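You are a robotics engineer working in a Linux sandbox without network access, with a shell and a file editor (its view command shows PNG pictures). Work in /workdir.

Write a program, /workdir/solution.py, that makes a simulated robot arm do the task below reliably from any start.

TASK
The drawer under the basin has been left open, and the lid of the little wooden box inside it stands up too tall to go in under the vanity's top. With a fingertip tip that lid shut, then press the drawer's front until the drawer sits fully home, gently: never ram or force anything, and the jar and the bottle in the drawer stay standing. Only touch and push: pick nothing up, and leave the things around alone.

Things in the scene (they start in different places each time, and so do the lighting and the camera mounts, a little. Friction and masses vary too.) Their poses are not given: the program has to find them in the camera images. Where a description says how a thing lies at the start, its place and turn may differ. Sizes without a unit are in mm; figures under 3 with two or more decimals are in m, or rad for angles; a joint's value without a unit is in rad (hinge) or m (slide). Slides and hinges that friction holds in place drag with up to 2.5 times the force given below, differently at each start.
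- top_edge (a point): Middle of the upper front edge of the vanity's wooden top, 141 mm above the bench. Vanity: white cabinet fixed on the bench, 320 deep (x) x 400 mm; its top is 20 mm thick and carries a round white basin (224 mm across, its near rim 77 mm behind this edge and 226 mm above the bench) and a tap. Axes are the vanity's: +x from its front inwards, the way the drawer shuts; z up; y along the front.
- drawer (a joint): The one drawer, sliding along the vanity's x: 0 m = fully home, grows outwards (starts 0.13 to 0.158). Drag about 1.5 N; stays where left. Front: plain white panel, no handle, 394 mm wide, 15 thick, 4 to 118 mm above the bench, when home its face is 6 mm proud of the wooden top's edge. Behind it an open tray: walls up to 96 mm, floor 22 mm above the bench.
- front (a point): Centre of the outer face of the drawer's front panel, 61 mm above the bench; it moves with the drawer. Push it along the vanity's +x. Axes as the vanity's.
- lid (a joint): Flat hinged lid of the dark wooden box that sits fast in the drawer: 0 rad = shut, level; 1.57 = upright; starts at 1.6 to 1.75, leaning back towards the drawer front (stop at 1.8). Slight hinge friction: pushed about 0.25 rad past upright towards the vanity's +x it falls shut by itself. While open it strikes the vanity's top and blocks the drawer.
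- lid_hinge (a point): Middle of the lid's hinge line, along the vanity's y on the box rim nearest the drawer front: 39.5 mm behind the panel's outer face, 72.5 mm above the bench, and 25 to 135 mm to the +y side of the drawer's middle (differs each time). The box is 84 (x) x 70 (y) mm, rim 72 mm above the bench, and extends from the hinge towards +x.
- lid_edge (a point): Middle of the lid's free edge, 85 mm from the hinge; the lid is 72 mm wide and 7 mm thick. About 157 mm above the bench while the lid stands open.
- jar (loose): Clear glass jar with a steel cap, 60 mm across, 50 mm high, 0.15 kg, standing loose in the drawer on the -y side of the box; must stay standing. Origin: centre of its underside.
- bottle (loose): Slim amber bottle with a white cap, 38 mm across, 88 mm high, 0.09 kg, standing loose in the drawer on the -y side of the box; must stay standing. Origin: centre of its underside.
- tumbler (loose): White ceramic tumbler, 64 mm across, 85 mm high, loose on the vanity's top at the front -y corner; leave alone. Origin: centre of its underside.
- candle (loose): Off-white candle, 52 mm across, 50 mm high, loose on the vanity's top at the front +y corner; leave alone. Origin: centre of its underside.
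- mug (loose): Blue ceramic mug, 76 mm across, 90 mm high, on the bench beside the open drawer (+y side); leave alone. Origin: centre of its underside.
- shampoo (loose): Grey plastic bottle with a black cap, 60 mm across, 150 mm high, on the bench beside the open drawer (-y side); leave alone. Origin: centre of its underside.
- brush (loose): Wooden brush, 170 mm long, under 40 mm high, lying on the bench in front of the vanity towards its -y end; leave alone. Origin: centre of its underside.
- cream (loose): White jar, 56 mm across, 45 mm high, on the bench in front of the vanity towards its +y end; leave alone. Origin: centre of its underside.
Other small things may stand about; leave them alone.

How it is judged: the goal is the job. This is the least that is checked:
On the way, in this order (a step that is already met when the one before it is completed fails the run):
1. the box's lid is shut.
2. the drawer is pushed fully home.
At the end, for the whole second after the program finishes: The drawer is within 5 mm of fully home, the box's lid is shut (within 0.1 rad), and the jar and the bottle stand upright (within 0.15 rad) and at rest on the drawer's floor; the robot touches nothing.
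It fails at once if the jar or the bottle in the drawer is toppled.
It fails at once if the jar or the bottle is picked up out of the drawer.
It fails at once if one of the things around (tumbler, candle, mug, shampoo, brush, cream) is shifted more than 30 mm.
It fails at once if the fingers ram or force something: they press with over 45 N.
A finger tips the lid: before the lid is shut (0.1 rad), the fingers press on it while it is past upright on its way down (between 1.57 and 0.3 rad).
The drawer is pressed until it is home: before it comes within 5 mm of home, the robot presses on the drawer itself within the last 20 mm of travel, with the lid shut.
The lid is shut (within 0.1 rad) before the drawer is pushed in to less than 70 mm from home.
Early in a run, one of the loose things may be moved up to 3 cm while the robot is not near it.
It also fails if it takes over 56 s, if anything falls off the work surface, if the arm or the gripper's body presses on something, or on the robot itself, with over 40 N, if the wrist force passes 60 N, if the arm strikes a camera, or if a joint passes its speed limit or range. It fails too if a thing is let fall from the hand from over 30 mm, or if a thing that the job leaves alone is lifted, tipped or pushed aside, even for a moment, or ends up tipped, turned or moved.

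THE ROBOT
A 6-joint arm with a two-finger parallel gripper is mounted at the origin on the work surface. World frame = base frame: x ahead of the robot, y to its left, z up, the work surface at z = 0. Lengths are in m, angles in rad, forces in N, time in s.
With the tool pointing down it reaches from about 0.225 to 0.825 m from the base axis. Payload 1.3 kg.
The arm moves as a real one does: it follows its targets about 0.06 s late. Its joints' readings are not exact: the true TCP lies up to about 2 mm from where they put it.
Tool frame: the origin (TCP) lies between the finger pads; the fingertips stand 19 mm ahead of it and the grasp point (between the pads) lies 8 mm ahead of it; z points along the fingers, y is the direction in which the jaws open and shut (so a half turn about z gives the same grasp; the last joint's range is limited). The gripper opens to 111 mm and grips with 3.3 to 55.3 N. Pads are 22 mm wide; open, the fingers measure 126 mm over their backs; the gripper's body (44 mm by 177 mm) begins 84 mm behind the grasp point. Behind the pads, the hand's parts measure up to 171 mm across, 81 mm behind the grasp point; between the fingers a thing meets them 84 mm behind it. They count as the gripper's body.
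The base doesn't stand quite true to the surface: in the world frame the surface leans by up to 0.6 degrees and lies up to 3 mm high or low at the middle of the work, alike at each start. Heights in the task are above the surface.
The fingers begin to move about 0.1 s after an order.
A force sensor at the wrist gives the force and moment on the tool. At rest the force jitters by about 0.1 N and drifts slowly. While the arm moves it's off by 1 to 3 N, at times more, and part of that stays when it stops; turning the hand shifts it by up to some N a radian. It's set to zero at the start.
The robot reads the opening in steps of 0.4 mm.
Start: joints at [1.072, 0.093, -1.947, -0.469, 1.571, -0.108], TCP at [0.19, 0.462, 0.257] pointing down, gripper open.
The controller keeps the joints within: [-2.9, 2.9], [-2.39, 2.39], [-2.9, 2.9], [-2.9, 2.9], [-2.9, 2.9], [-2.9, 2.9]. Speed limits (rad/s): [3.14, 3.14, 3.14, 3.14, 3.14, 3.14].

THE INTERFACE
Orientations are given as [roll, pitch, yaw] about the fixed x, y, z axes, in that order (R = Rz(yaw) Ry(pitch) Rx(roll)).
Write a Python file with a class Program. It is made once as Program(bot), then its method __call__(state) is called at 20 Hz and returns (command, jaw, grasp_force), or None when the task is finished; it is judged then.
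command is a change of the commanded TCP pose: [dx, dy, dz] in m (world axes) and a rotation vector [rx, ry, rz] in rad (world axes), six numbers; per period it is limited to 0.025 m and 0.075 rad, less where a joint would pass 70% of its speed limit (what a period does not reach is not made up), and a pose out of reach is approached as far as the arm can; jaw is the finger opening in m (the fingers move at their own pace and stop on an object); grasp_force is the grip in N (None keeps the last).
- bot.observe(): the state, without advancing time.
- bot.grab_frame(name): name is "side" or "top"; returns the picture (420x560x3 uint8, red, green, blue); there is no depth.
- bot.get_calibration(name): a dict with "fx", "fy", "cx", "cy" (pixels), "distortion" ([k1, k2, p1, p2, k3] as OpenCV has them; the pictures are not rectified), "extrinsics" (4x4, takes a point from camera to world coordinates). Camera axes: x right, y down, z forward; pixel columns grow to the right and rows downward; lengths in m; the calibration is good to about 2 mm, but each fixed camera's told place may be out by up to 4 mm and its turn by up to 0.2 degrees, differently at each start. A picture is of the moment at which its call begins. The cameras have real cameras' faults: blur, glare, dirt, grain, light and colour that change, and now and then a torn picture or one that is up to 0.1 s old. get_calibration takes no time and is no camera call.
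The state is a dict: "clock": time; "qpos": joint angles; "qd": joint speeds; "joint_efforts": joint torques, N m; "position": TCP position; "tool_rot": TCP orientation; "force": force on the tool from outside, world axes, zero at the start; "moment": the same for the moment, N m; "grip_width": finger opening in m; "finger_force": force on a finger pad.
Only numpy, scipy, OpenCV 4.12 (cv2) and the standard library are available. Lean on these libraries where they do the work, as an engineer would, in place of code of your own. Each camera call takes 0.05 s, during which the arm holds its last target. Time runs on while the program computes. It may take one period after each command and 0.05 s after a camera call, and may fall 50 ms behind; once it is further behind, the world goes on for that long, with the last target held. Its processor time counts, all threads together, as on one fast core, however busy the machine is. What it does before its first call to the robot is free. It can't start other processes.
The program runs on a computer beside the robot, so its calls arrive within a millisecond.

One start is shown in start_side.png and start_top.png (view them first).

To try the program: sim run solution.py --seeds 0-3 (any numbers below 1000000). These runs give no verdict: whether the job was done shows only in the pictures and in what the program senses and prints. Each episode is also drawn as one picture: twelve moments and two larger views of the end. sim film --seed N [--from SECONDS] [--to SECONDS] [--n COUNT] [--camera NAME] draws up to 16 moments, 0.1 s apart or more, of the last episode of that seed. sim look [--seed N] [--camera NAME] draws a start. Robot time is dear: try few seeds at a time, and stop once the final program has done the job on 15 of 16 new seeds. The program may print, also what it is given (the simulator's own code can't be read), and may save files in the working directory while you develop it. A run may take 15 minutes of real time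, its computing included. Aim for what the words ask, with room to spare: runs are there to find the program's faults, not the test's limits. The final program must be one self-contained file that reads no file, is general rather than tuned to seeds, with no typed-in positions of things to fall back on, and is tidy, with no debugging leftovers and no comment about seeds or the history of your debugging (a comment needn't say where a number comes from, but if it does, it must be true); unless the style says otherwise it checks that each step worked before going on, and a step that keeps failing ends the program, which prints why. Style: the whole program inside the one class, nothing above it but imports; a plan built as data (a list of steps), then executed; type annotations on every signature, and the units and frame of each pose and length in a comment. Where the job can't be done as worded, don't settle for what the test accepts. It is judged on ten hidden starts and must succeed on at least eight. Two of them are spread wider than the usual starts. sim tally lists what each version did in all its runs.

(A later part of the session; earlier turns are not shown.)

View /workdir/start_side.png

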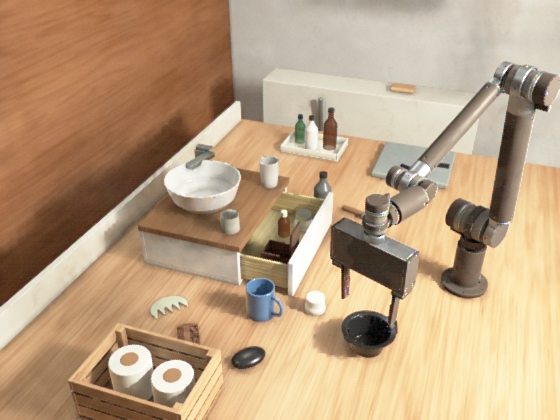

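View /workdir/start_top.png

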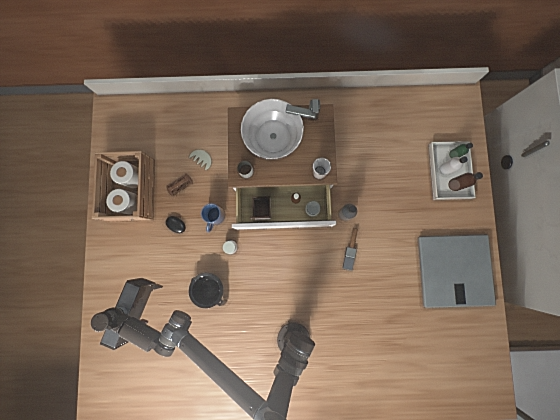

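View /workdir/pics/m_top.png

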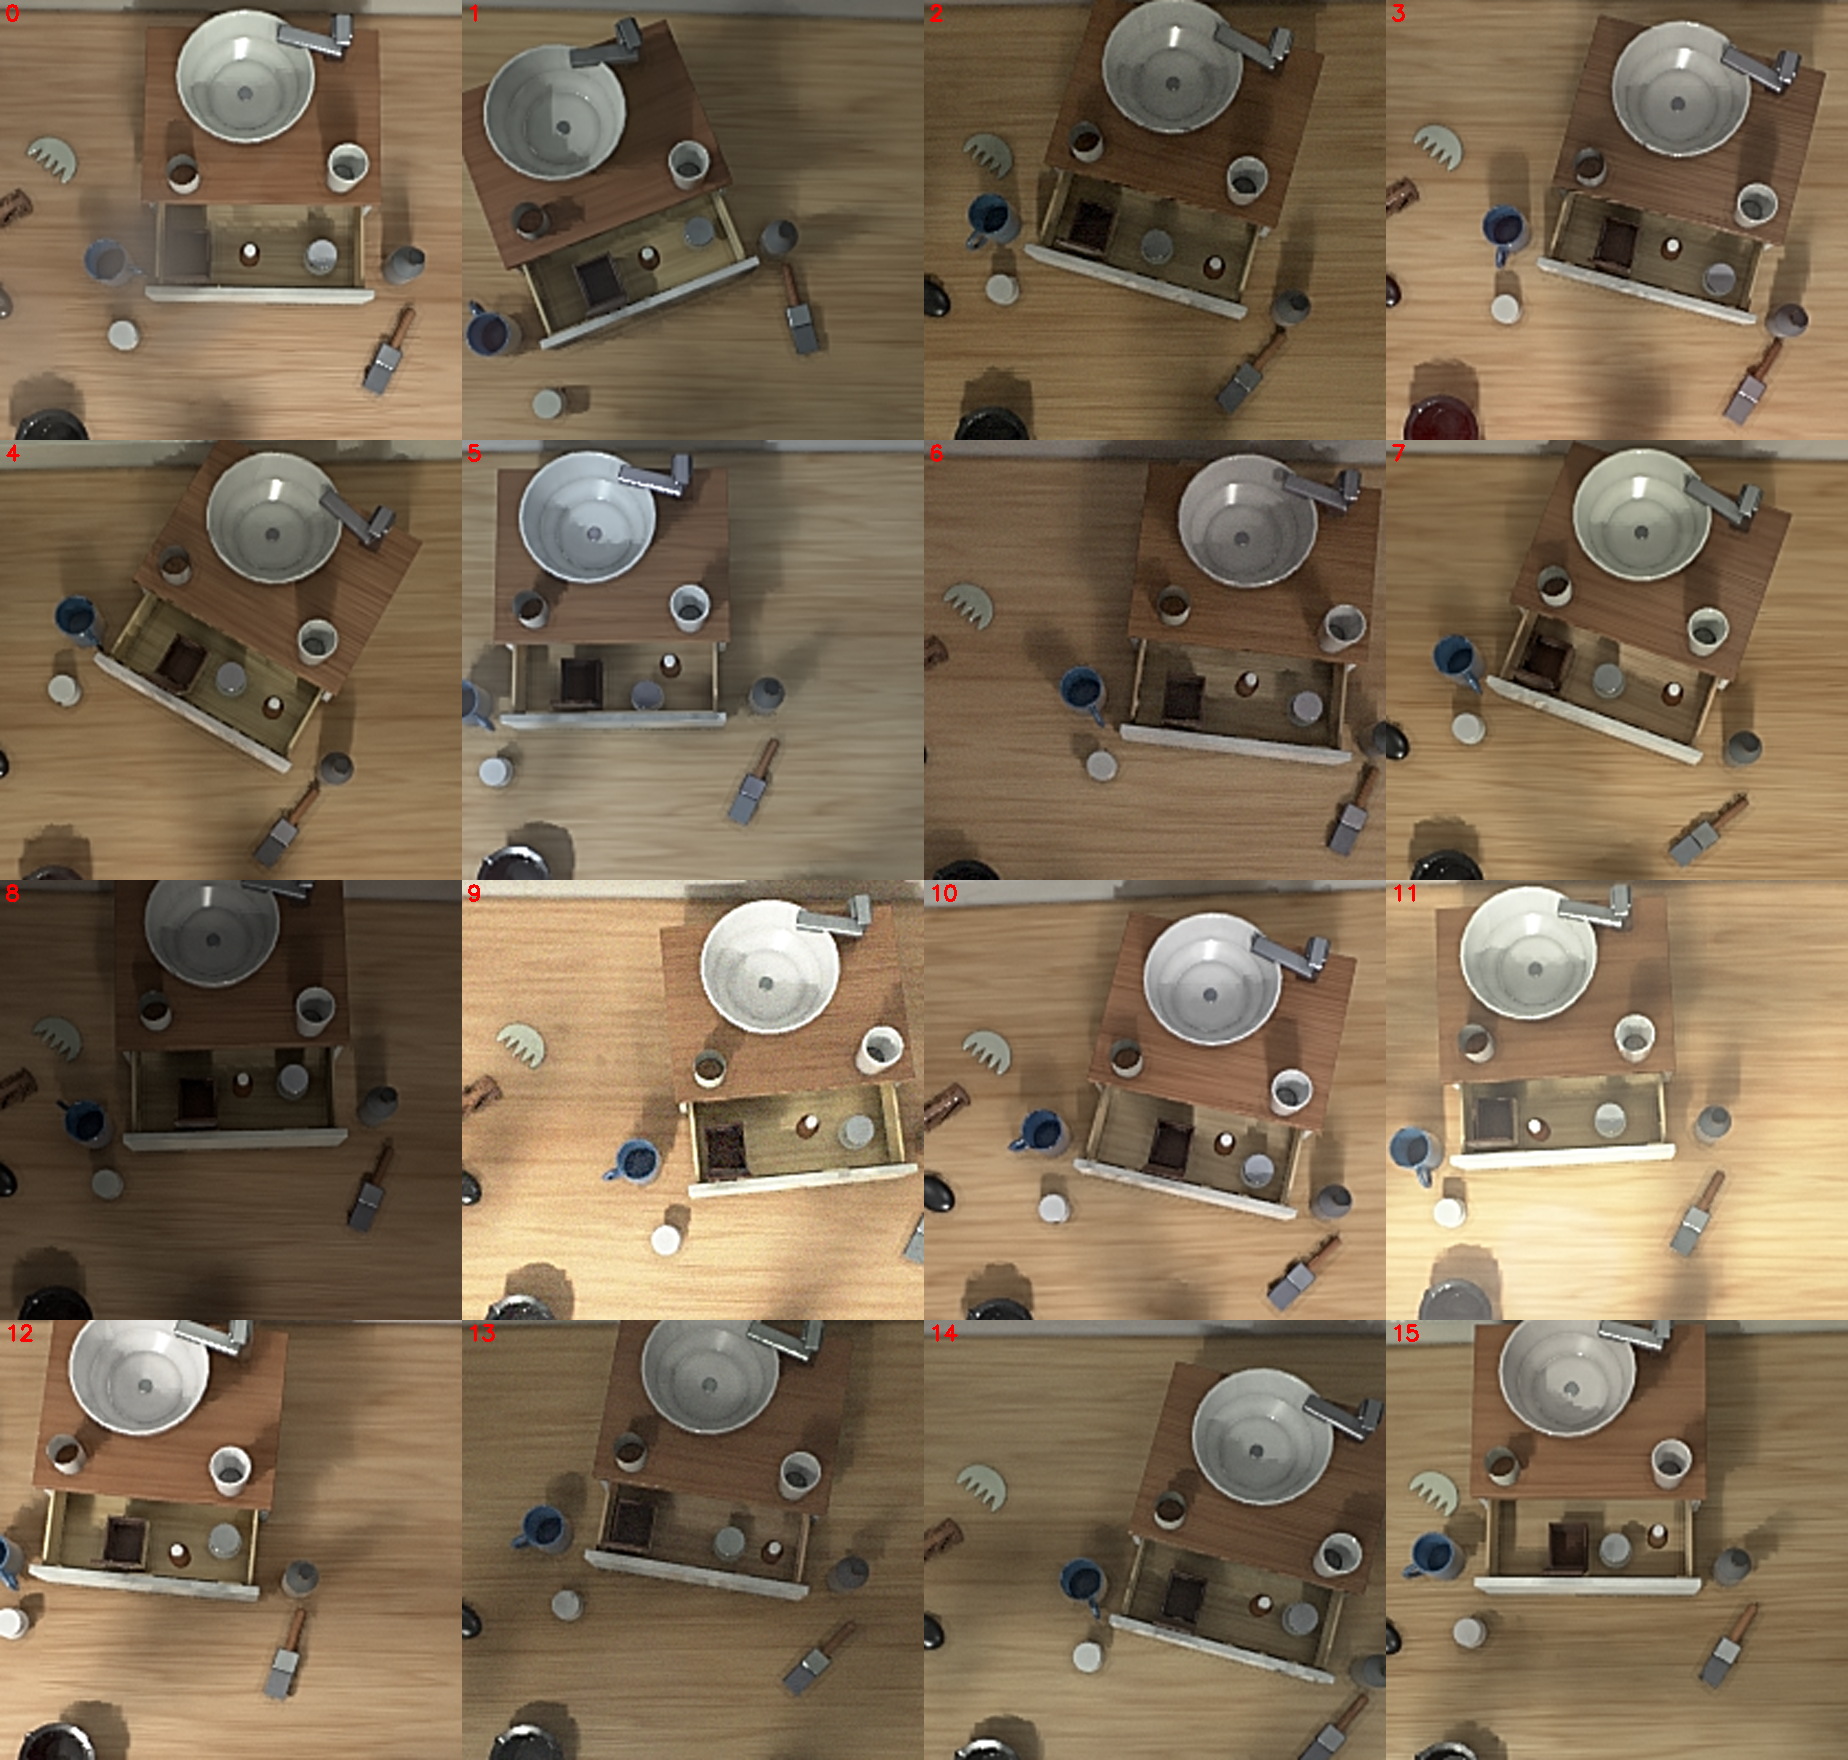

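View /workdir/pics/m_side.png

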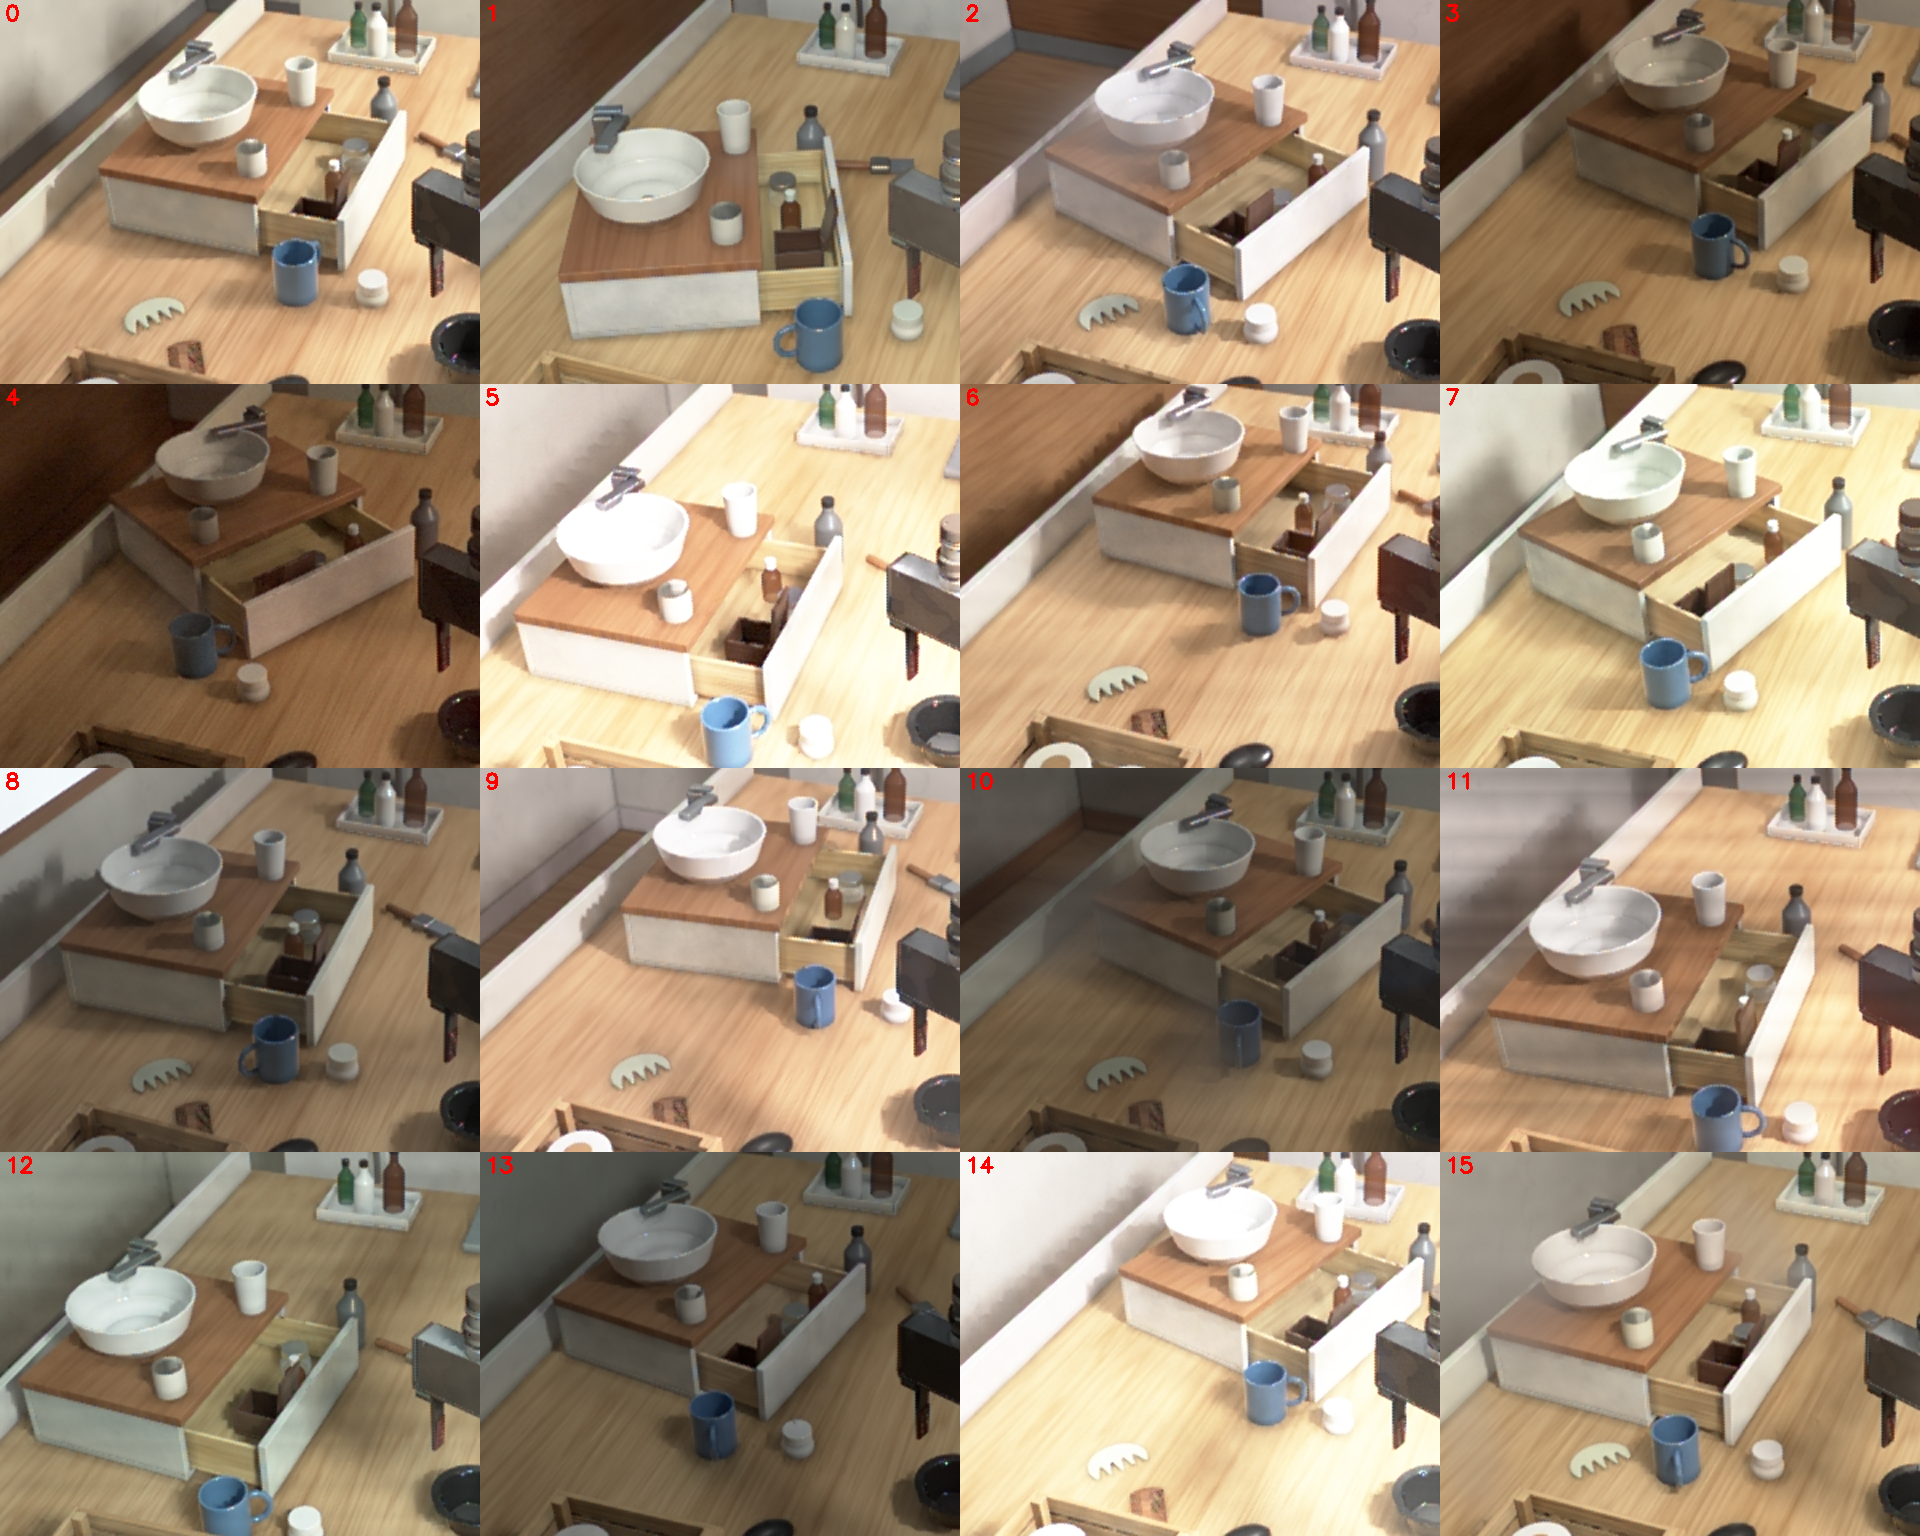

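```bash
cd /workdir; cat > feat.py <<'E'
import pickle,cv2,numpy as np
T=[]
for i in (0,1,8,9,11,13):
    d=pickle.load(open(f'data/s{i}.pkl','rb'))
    print(i,[np.round(f.mean((0,1))) for f in d['top']])
    row=[]
    for cam,(x0,y0,w,h) in dict(top=(160,70,250,200),side=(100,130,250,200)).items():
        im=np.median(d[cam],axis=0).astype(np.float32)[y0:y0+h,x0:x0+w]
        L=np.log(im+6)
        for f,lo,hi in((L[...,2]-L[...,0],-1,.2),(L[...,0]-L[...,1],-.1,.6)):
            row.append(cv2.resize(np.clip((f-lo)/(hi-lo)*255,0,255).astype(np.uint8),None,fx=1.7,fy=1.7))
    T.append(np.hstack(row))
cv2.imwrite('pics/f.png',np.vstack(T))
E
python3 feat.py
```

View /workdir/pics/f.png

```text
0 [array([122., 103.,  84.]), array([116.,  99.,  80.]), array([128., 109.,  89.]), array([120., 102.,  82.]), array([123., 104.,  85.])]
1 [array([84., 74., 59.]), array([85., 74., 60.]), array([84., 74., 59.]), array([84., 74., 59.]), array([82., 72., 58.])]
8 [array([60., 50., 40.]), array([62., 51., 41.]), array([61., 50., 40.]), array([63., 53., 42.]), array([60., 50., 40.])]
9 [array([161., 138., 109.]), array([161., 138., 109.]), array([161., 138., 109.]), array([161., 138., 109.]), array([168., 145., 115.])]
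11 [array([170., 155., 129.]), array([185., 171., 144.]), array([175., 160., 134.]), array([173., 158., 131.]), array([178., 163., 137.])]
13 [array([90., 79., 63.]), array([90., 79., 63.]), array([90., 79., 63.]), array([90., 79., 63.]), array([90., 79., 63.])]
```

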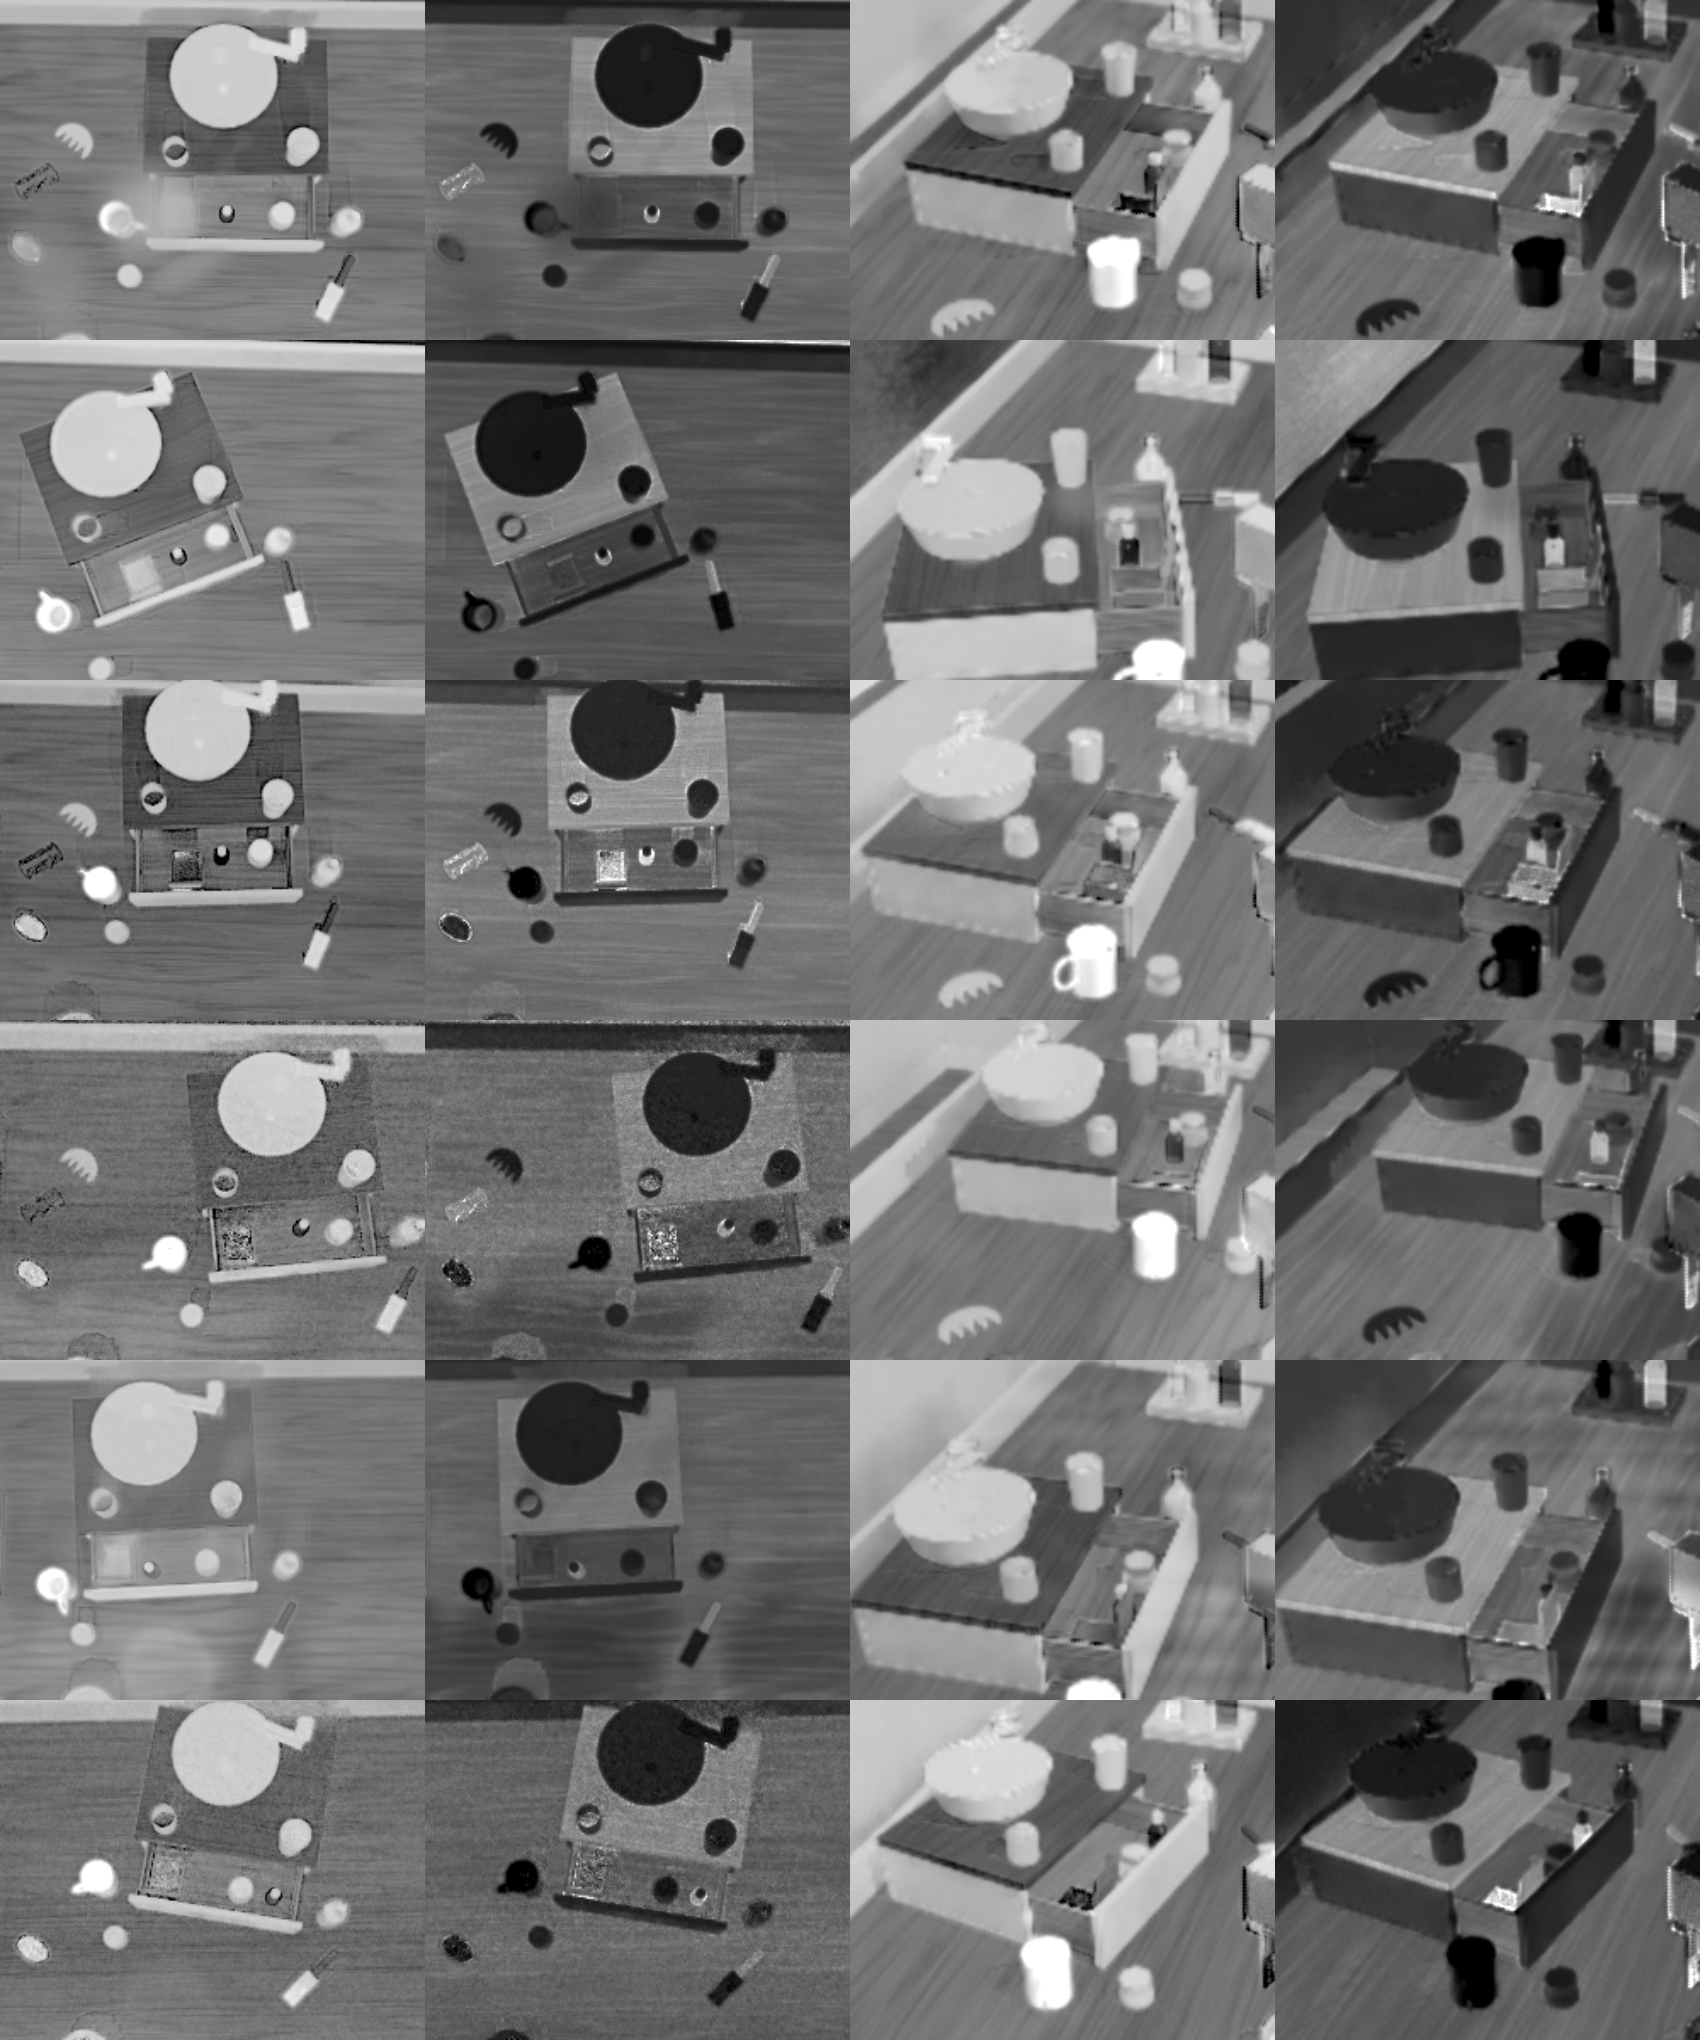

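```bash
cd /workdir; cat > per.py <<'E'
import pickle,cv2,numpy as np,time,sys
from scipy.ndimage import map_coordinates
from scipy.optimize import minimize
from scipy.spatial.transform import Rotation
import itertools
def to_world(pose,p):
    c,s=np.cos(pose[2]),np.sin(pose[2])
    return np.asarray(p)@np.array([[c,s,0],[-s,c,0],[0,0,1]])+[pose[0],pose[1],0]
def project(cal,P):
    T=cal['extrinsics'];K=np.array([[cal['fx'],0,cal['cx']],[0,cal['fy'],cal['cy']],[0,0,1]])
    q=(P.reshape(-1,3)-T[:3,3])@T[:3,:3]
    return cv2.projectPoints(q,np.zeros(3),np.zeros(3),K,cal['distortion'])[0].reshape(P.shape[:-1]+(2,))
def sample(im,px): return map_coordinates(im,[px[...,1],px[...,0]],order=1,mode='nearest')
def red(im):
    L=np.log(cv2.GaussianBlur(im,(0,0),.6)+6);return L[...,0]-L[...,1]
def coarse(cal,R):
    c=.008
    X,Y=np.meshgrid(np.arange(-.1,1.15,c),np.arange(-.75,.75,c),indexing='ij')
    o=sample(cv2.GaussianBlur(R,(0,0),1),project(cal,np.dstack([X,Y,np.full_like(X,.135)])))
    n=46
    u,v=np.meshgrid(*[np.arange(-n,n+1)*c]*2,indexing='ij')
    best=(-1,)
    for yaw in np.radians(np.arange(-60,61,3)):
        x=u*np.cos(yaw)+v*np.sin(yaw);y=-u*np.sin(yaw)+v*np.cos(yaw)
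        t=np.zeros_like(x,np.float32)
        t[(x>0)&(x<.32)&(abs(y)<.2)]=1
        t[np.hypot(x-.2,y-.025)<.115]=-1
        t[(abs(x+.145)<.014)&(abs(y)<.197)]=-2
        m=((x>-.2)&(x<.3)&(abs(y)<.25)).astype(np.float32)
        r=np.nan_to_num(cv2.matchTemplate(o,t,cv2.TM_CCOEFF_NORMED,mask=m),posinf=0)
        _,s,_,(j,i)=cv2.minMaxLoc(r)
        if s>best[0]:best=(s,np.array([X[i+n,j+n],Y[i+n,j+n],yaw,.144]))
    return best
def block(xs,ys,zs): return np.array(list(itertools.product(xs,ys,zs)))
def hull(cal,pose,b): return cv2.convexHull(project(cal,to_world(pose,b)).astype(np.float32))[:,0]
def contrast(R,h,w,scale):
    e=np.roll(h,-1,0)-h;L=np.linalg.norm(e,axis=1);n=np.c_[-e[:,1],e[:,0]]/L[:,None]
    p=h[:,None]+e[:,None]*((np.arange(40)+.5)/40)[:,None]
    d=sample(R,p+w*n[:,None])-sample(R,p-w*n[:,None])
    return np.tanh(d/scale).mean(1)@L/L.sum()
TOP=block((0,.32),(-.2,.2),(.121,.141))
def panel(d): return block((-.006-d,.009-d),(-.197,.197),(.004,.118))
def fit(cal,R,p):
    for w in(4,2,1):
        B=cv2.GaussianBlur(R,(0,0),w*.6)
        f=lambda p:-contrast(B,hull(cal,p,TOP),w,.12)+contrast(B,hull(cal,p,panel(p[3])),w,.12)
        r=minimize(f,p,method='Nelder-Mead',options=dict(initial_simplex=np.vstack([p,p+np.diag([.003,.003,.012,.003])*w]),xatol=3e-4,fatol=1e-3,maxfev=200));p=r.x
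    return p,-r.fun
def box(d,y): x=-.006-d+.0395;return block((x,x+.084),(y-.035,y+.035),(.0725,))
def lid(d,y,a):
    b=block((0,.085),(-.036,.036),(0,.007));return Rotation.from_euler('y',-a).apply(b)+[-.006-d+.0395,y,.0725]
if __name__=='__main__':
  T={'top':[],'side':[]}
  for i in range(16):
    d=pickle.load(open(f'data/s{i}.pkl','rb'));t=time.process_time()
    im={c:np.median(d[c],axis=0).astype(np.float32) for c in T}
    s,p0=coarse(d['top_cal'],red(im['top']))
    p,a=fit(d['top_cal'],red(im['top']),p0);q,b=fit(d['side_cal'],red(im['side']),p)
    ys=np.arange(.01,.15,.002)
    G=np.log(cv2.GaussianBlur(im['top'][...,1],(0,0),.8)+6)
    sc=np.array([-contrast(G,hull(d['top_cal'],p,box(p[3],y)),2,.5) for y in ys]);y=ys[sc.argmax()]
    print(i,'%.2f %.2f %.2f'%(s,a,b),p.round(3),((p0-p)*1e3).round(),((q-p)*1e3).round(1),'box %.3f %.2f %.2f'%(y,sc.max(),sc[abs(ys-y)>.02].max()),'%.2f'%(time.process_time()-t))
    for c,pp in(('top',p),('side',q)):
        cal=d[c+'_cal'];ctr=project(cal,to_world(pp,np.array([[0,0,.1]])))[0];z=3
        M=np.array([[z,0,240-z*ctr[0]],[0,z,220-z*ctr[1]]])
        I=cv2.warpAffine(im[c][...,::-1],M,(480,440),flags=cv2.INTER_CUBIC);I=np.clip(I*130/I.mean(),0,255).astype(np.uint8)
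        for bb in(TOP,panel(pp[3]),box(pp[3],y),lid(pp[3],y,1.68)):
            cv2.polylines(I,[((hull(cal,pp,bb)*z+M[:,2])*16).astype(np.int32)],True,(0,255,0),1,cv2.LINE_AA,4)
        T[c].append(I)
  for c in T: cv2.imwrite(f'pics/m_{c}.png',np.vstack([np.hstack(T[c][i:i+4]) for i in range(0,16,4)]))
E
python3 per.py
```

View /workdir/pics/m_top.png

View /workdir/pics/m_side.png

```text
0 0.70 0.67 1.09 [0.628 0.053 0.012 0.152] [  24.  -11. -326.   -8.] [ -3.  -74.1 -10.   -1. ] box 0.044 0.28 0.17 0.71
1 0.70 1.03 0.92 [0.589 0.134 0.395 0.133] [  7.  12. -28.  11.] [-0.2 -5.8  1.8  3.2] box 0.070 0.60 0.31 0.53
2 0.63 1.12 1.03 [ 0.631  0.04  -0.286  0.146] [-3.  2. 24. -2.] [ 4.8 -2.1 -3.9  2.4] box 0.106 0.87 0.52 0.60
3 0.67 0.98 1.04 [ 0.586 -0.065 -0.251  0.128] [ 18.   3. -11.  16.] [10.3 -7.  -3.9  6. ] box 0.072 0.81 0.28 0.57
4 0.60 1.01 1.15 [ 0.652  0.005 -0.551  0.142] [ 16. -19. 132.   2.] [ 7.2 -2.9 10.4  2.4] box 0.068 0.82 0.18 0.59
5 0.69 0.80 0.99 [0.625 0.153 0.008 0.127] [11. 17. -8. 17.] [ 2.5 -0.8 -0.7  2.7] box 0.066 0.83 0.23 0.60
6 0.64 1.03 1.04 [ 0.632 -0.142 -0.104  0.156] [-12.   0.  -1. -12.] [ 1.7 -2.9 -0.3  0. ] box 0.098 0.82 0.34 0.58
7 0.57 1.06 1.00 [ 0.639  0.037 -0.325  0.14 ] [ 5.  5. 11.  4.] [-1.4  3.7 -2.6 -2.6] box 0.122 0.61 0.30 0.54
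8 0.60 0.26 0.22 [ 0.794  0.116 -0.562  0.188] [-38.  46. -66. -44.] [  -8.8   13.7 -153.9   12.7] box 0.040 0.14 0.11 0.62
9 0.63 0.88 1.03 [ 0.63  -0.139  0.122  0.146] [ -2.  -3. -17.  -2.] [-4.2 15.9 -4.7 -0.1] box 0.126 0.71 0.26 0.55
10 0.66 0.31 0.77 [ 0.65  -0.098 -0.003  0.176] [-30. -20. 160. -32.] [ -51.7   63.2 -256.4  -31.1] box 0.116 0.41 0.11 0.64
11 0.68 0.82 1.12 [0.622 0.139 0.054 0.133] [ 6. 15. -2. 11.] [10.3 -3.4 -4.5  1.7] box 0.126 0.28 0.26 0.51
12 0.64 1.15 1.12 [ 0.657  0.173 -0.081  0.139] [ 3. -3. 29.  5.] [ 7.8 -5.9 -4.4  3.3] box 0.052 0.76 0.21 0.53
13 0.66 1.04 1.15 [ 0.668  0.006 -0.177  0.13 ] [ 8. -4. 20. 14.] [-6.5 -3.5 -6.1  0.7] box 0.136 0.58 0.26 0.62
14 0.68 0.96 0.85 [ 0.572 -0.107 -0.262  0.145] [-0. -3. -0. -1.] [ 6.9 -6.8  4.5  2.1] box 0.082 0.59 0.21 0.49
15 0.63 1.15 1.02 [ 0.691  0.068 -0.027  0.146] [ -7.   6. -26.  -2.] [-1.4 -3.  -7.5 -0.1] box 0.038 0.80 0.29 0.44
```

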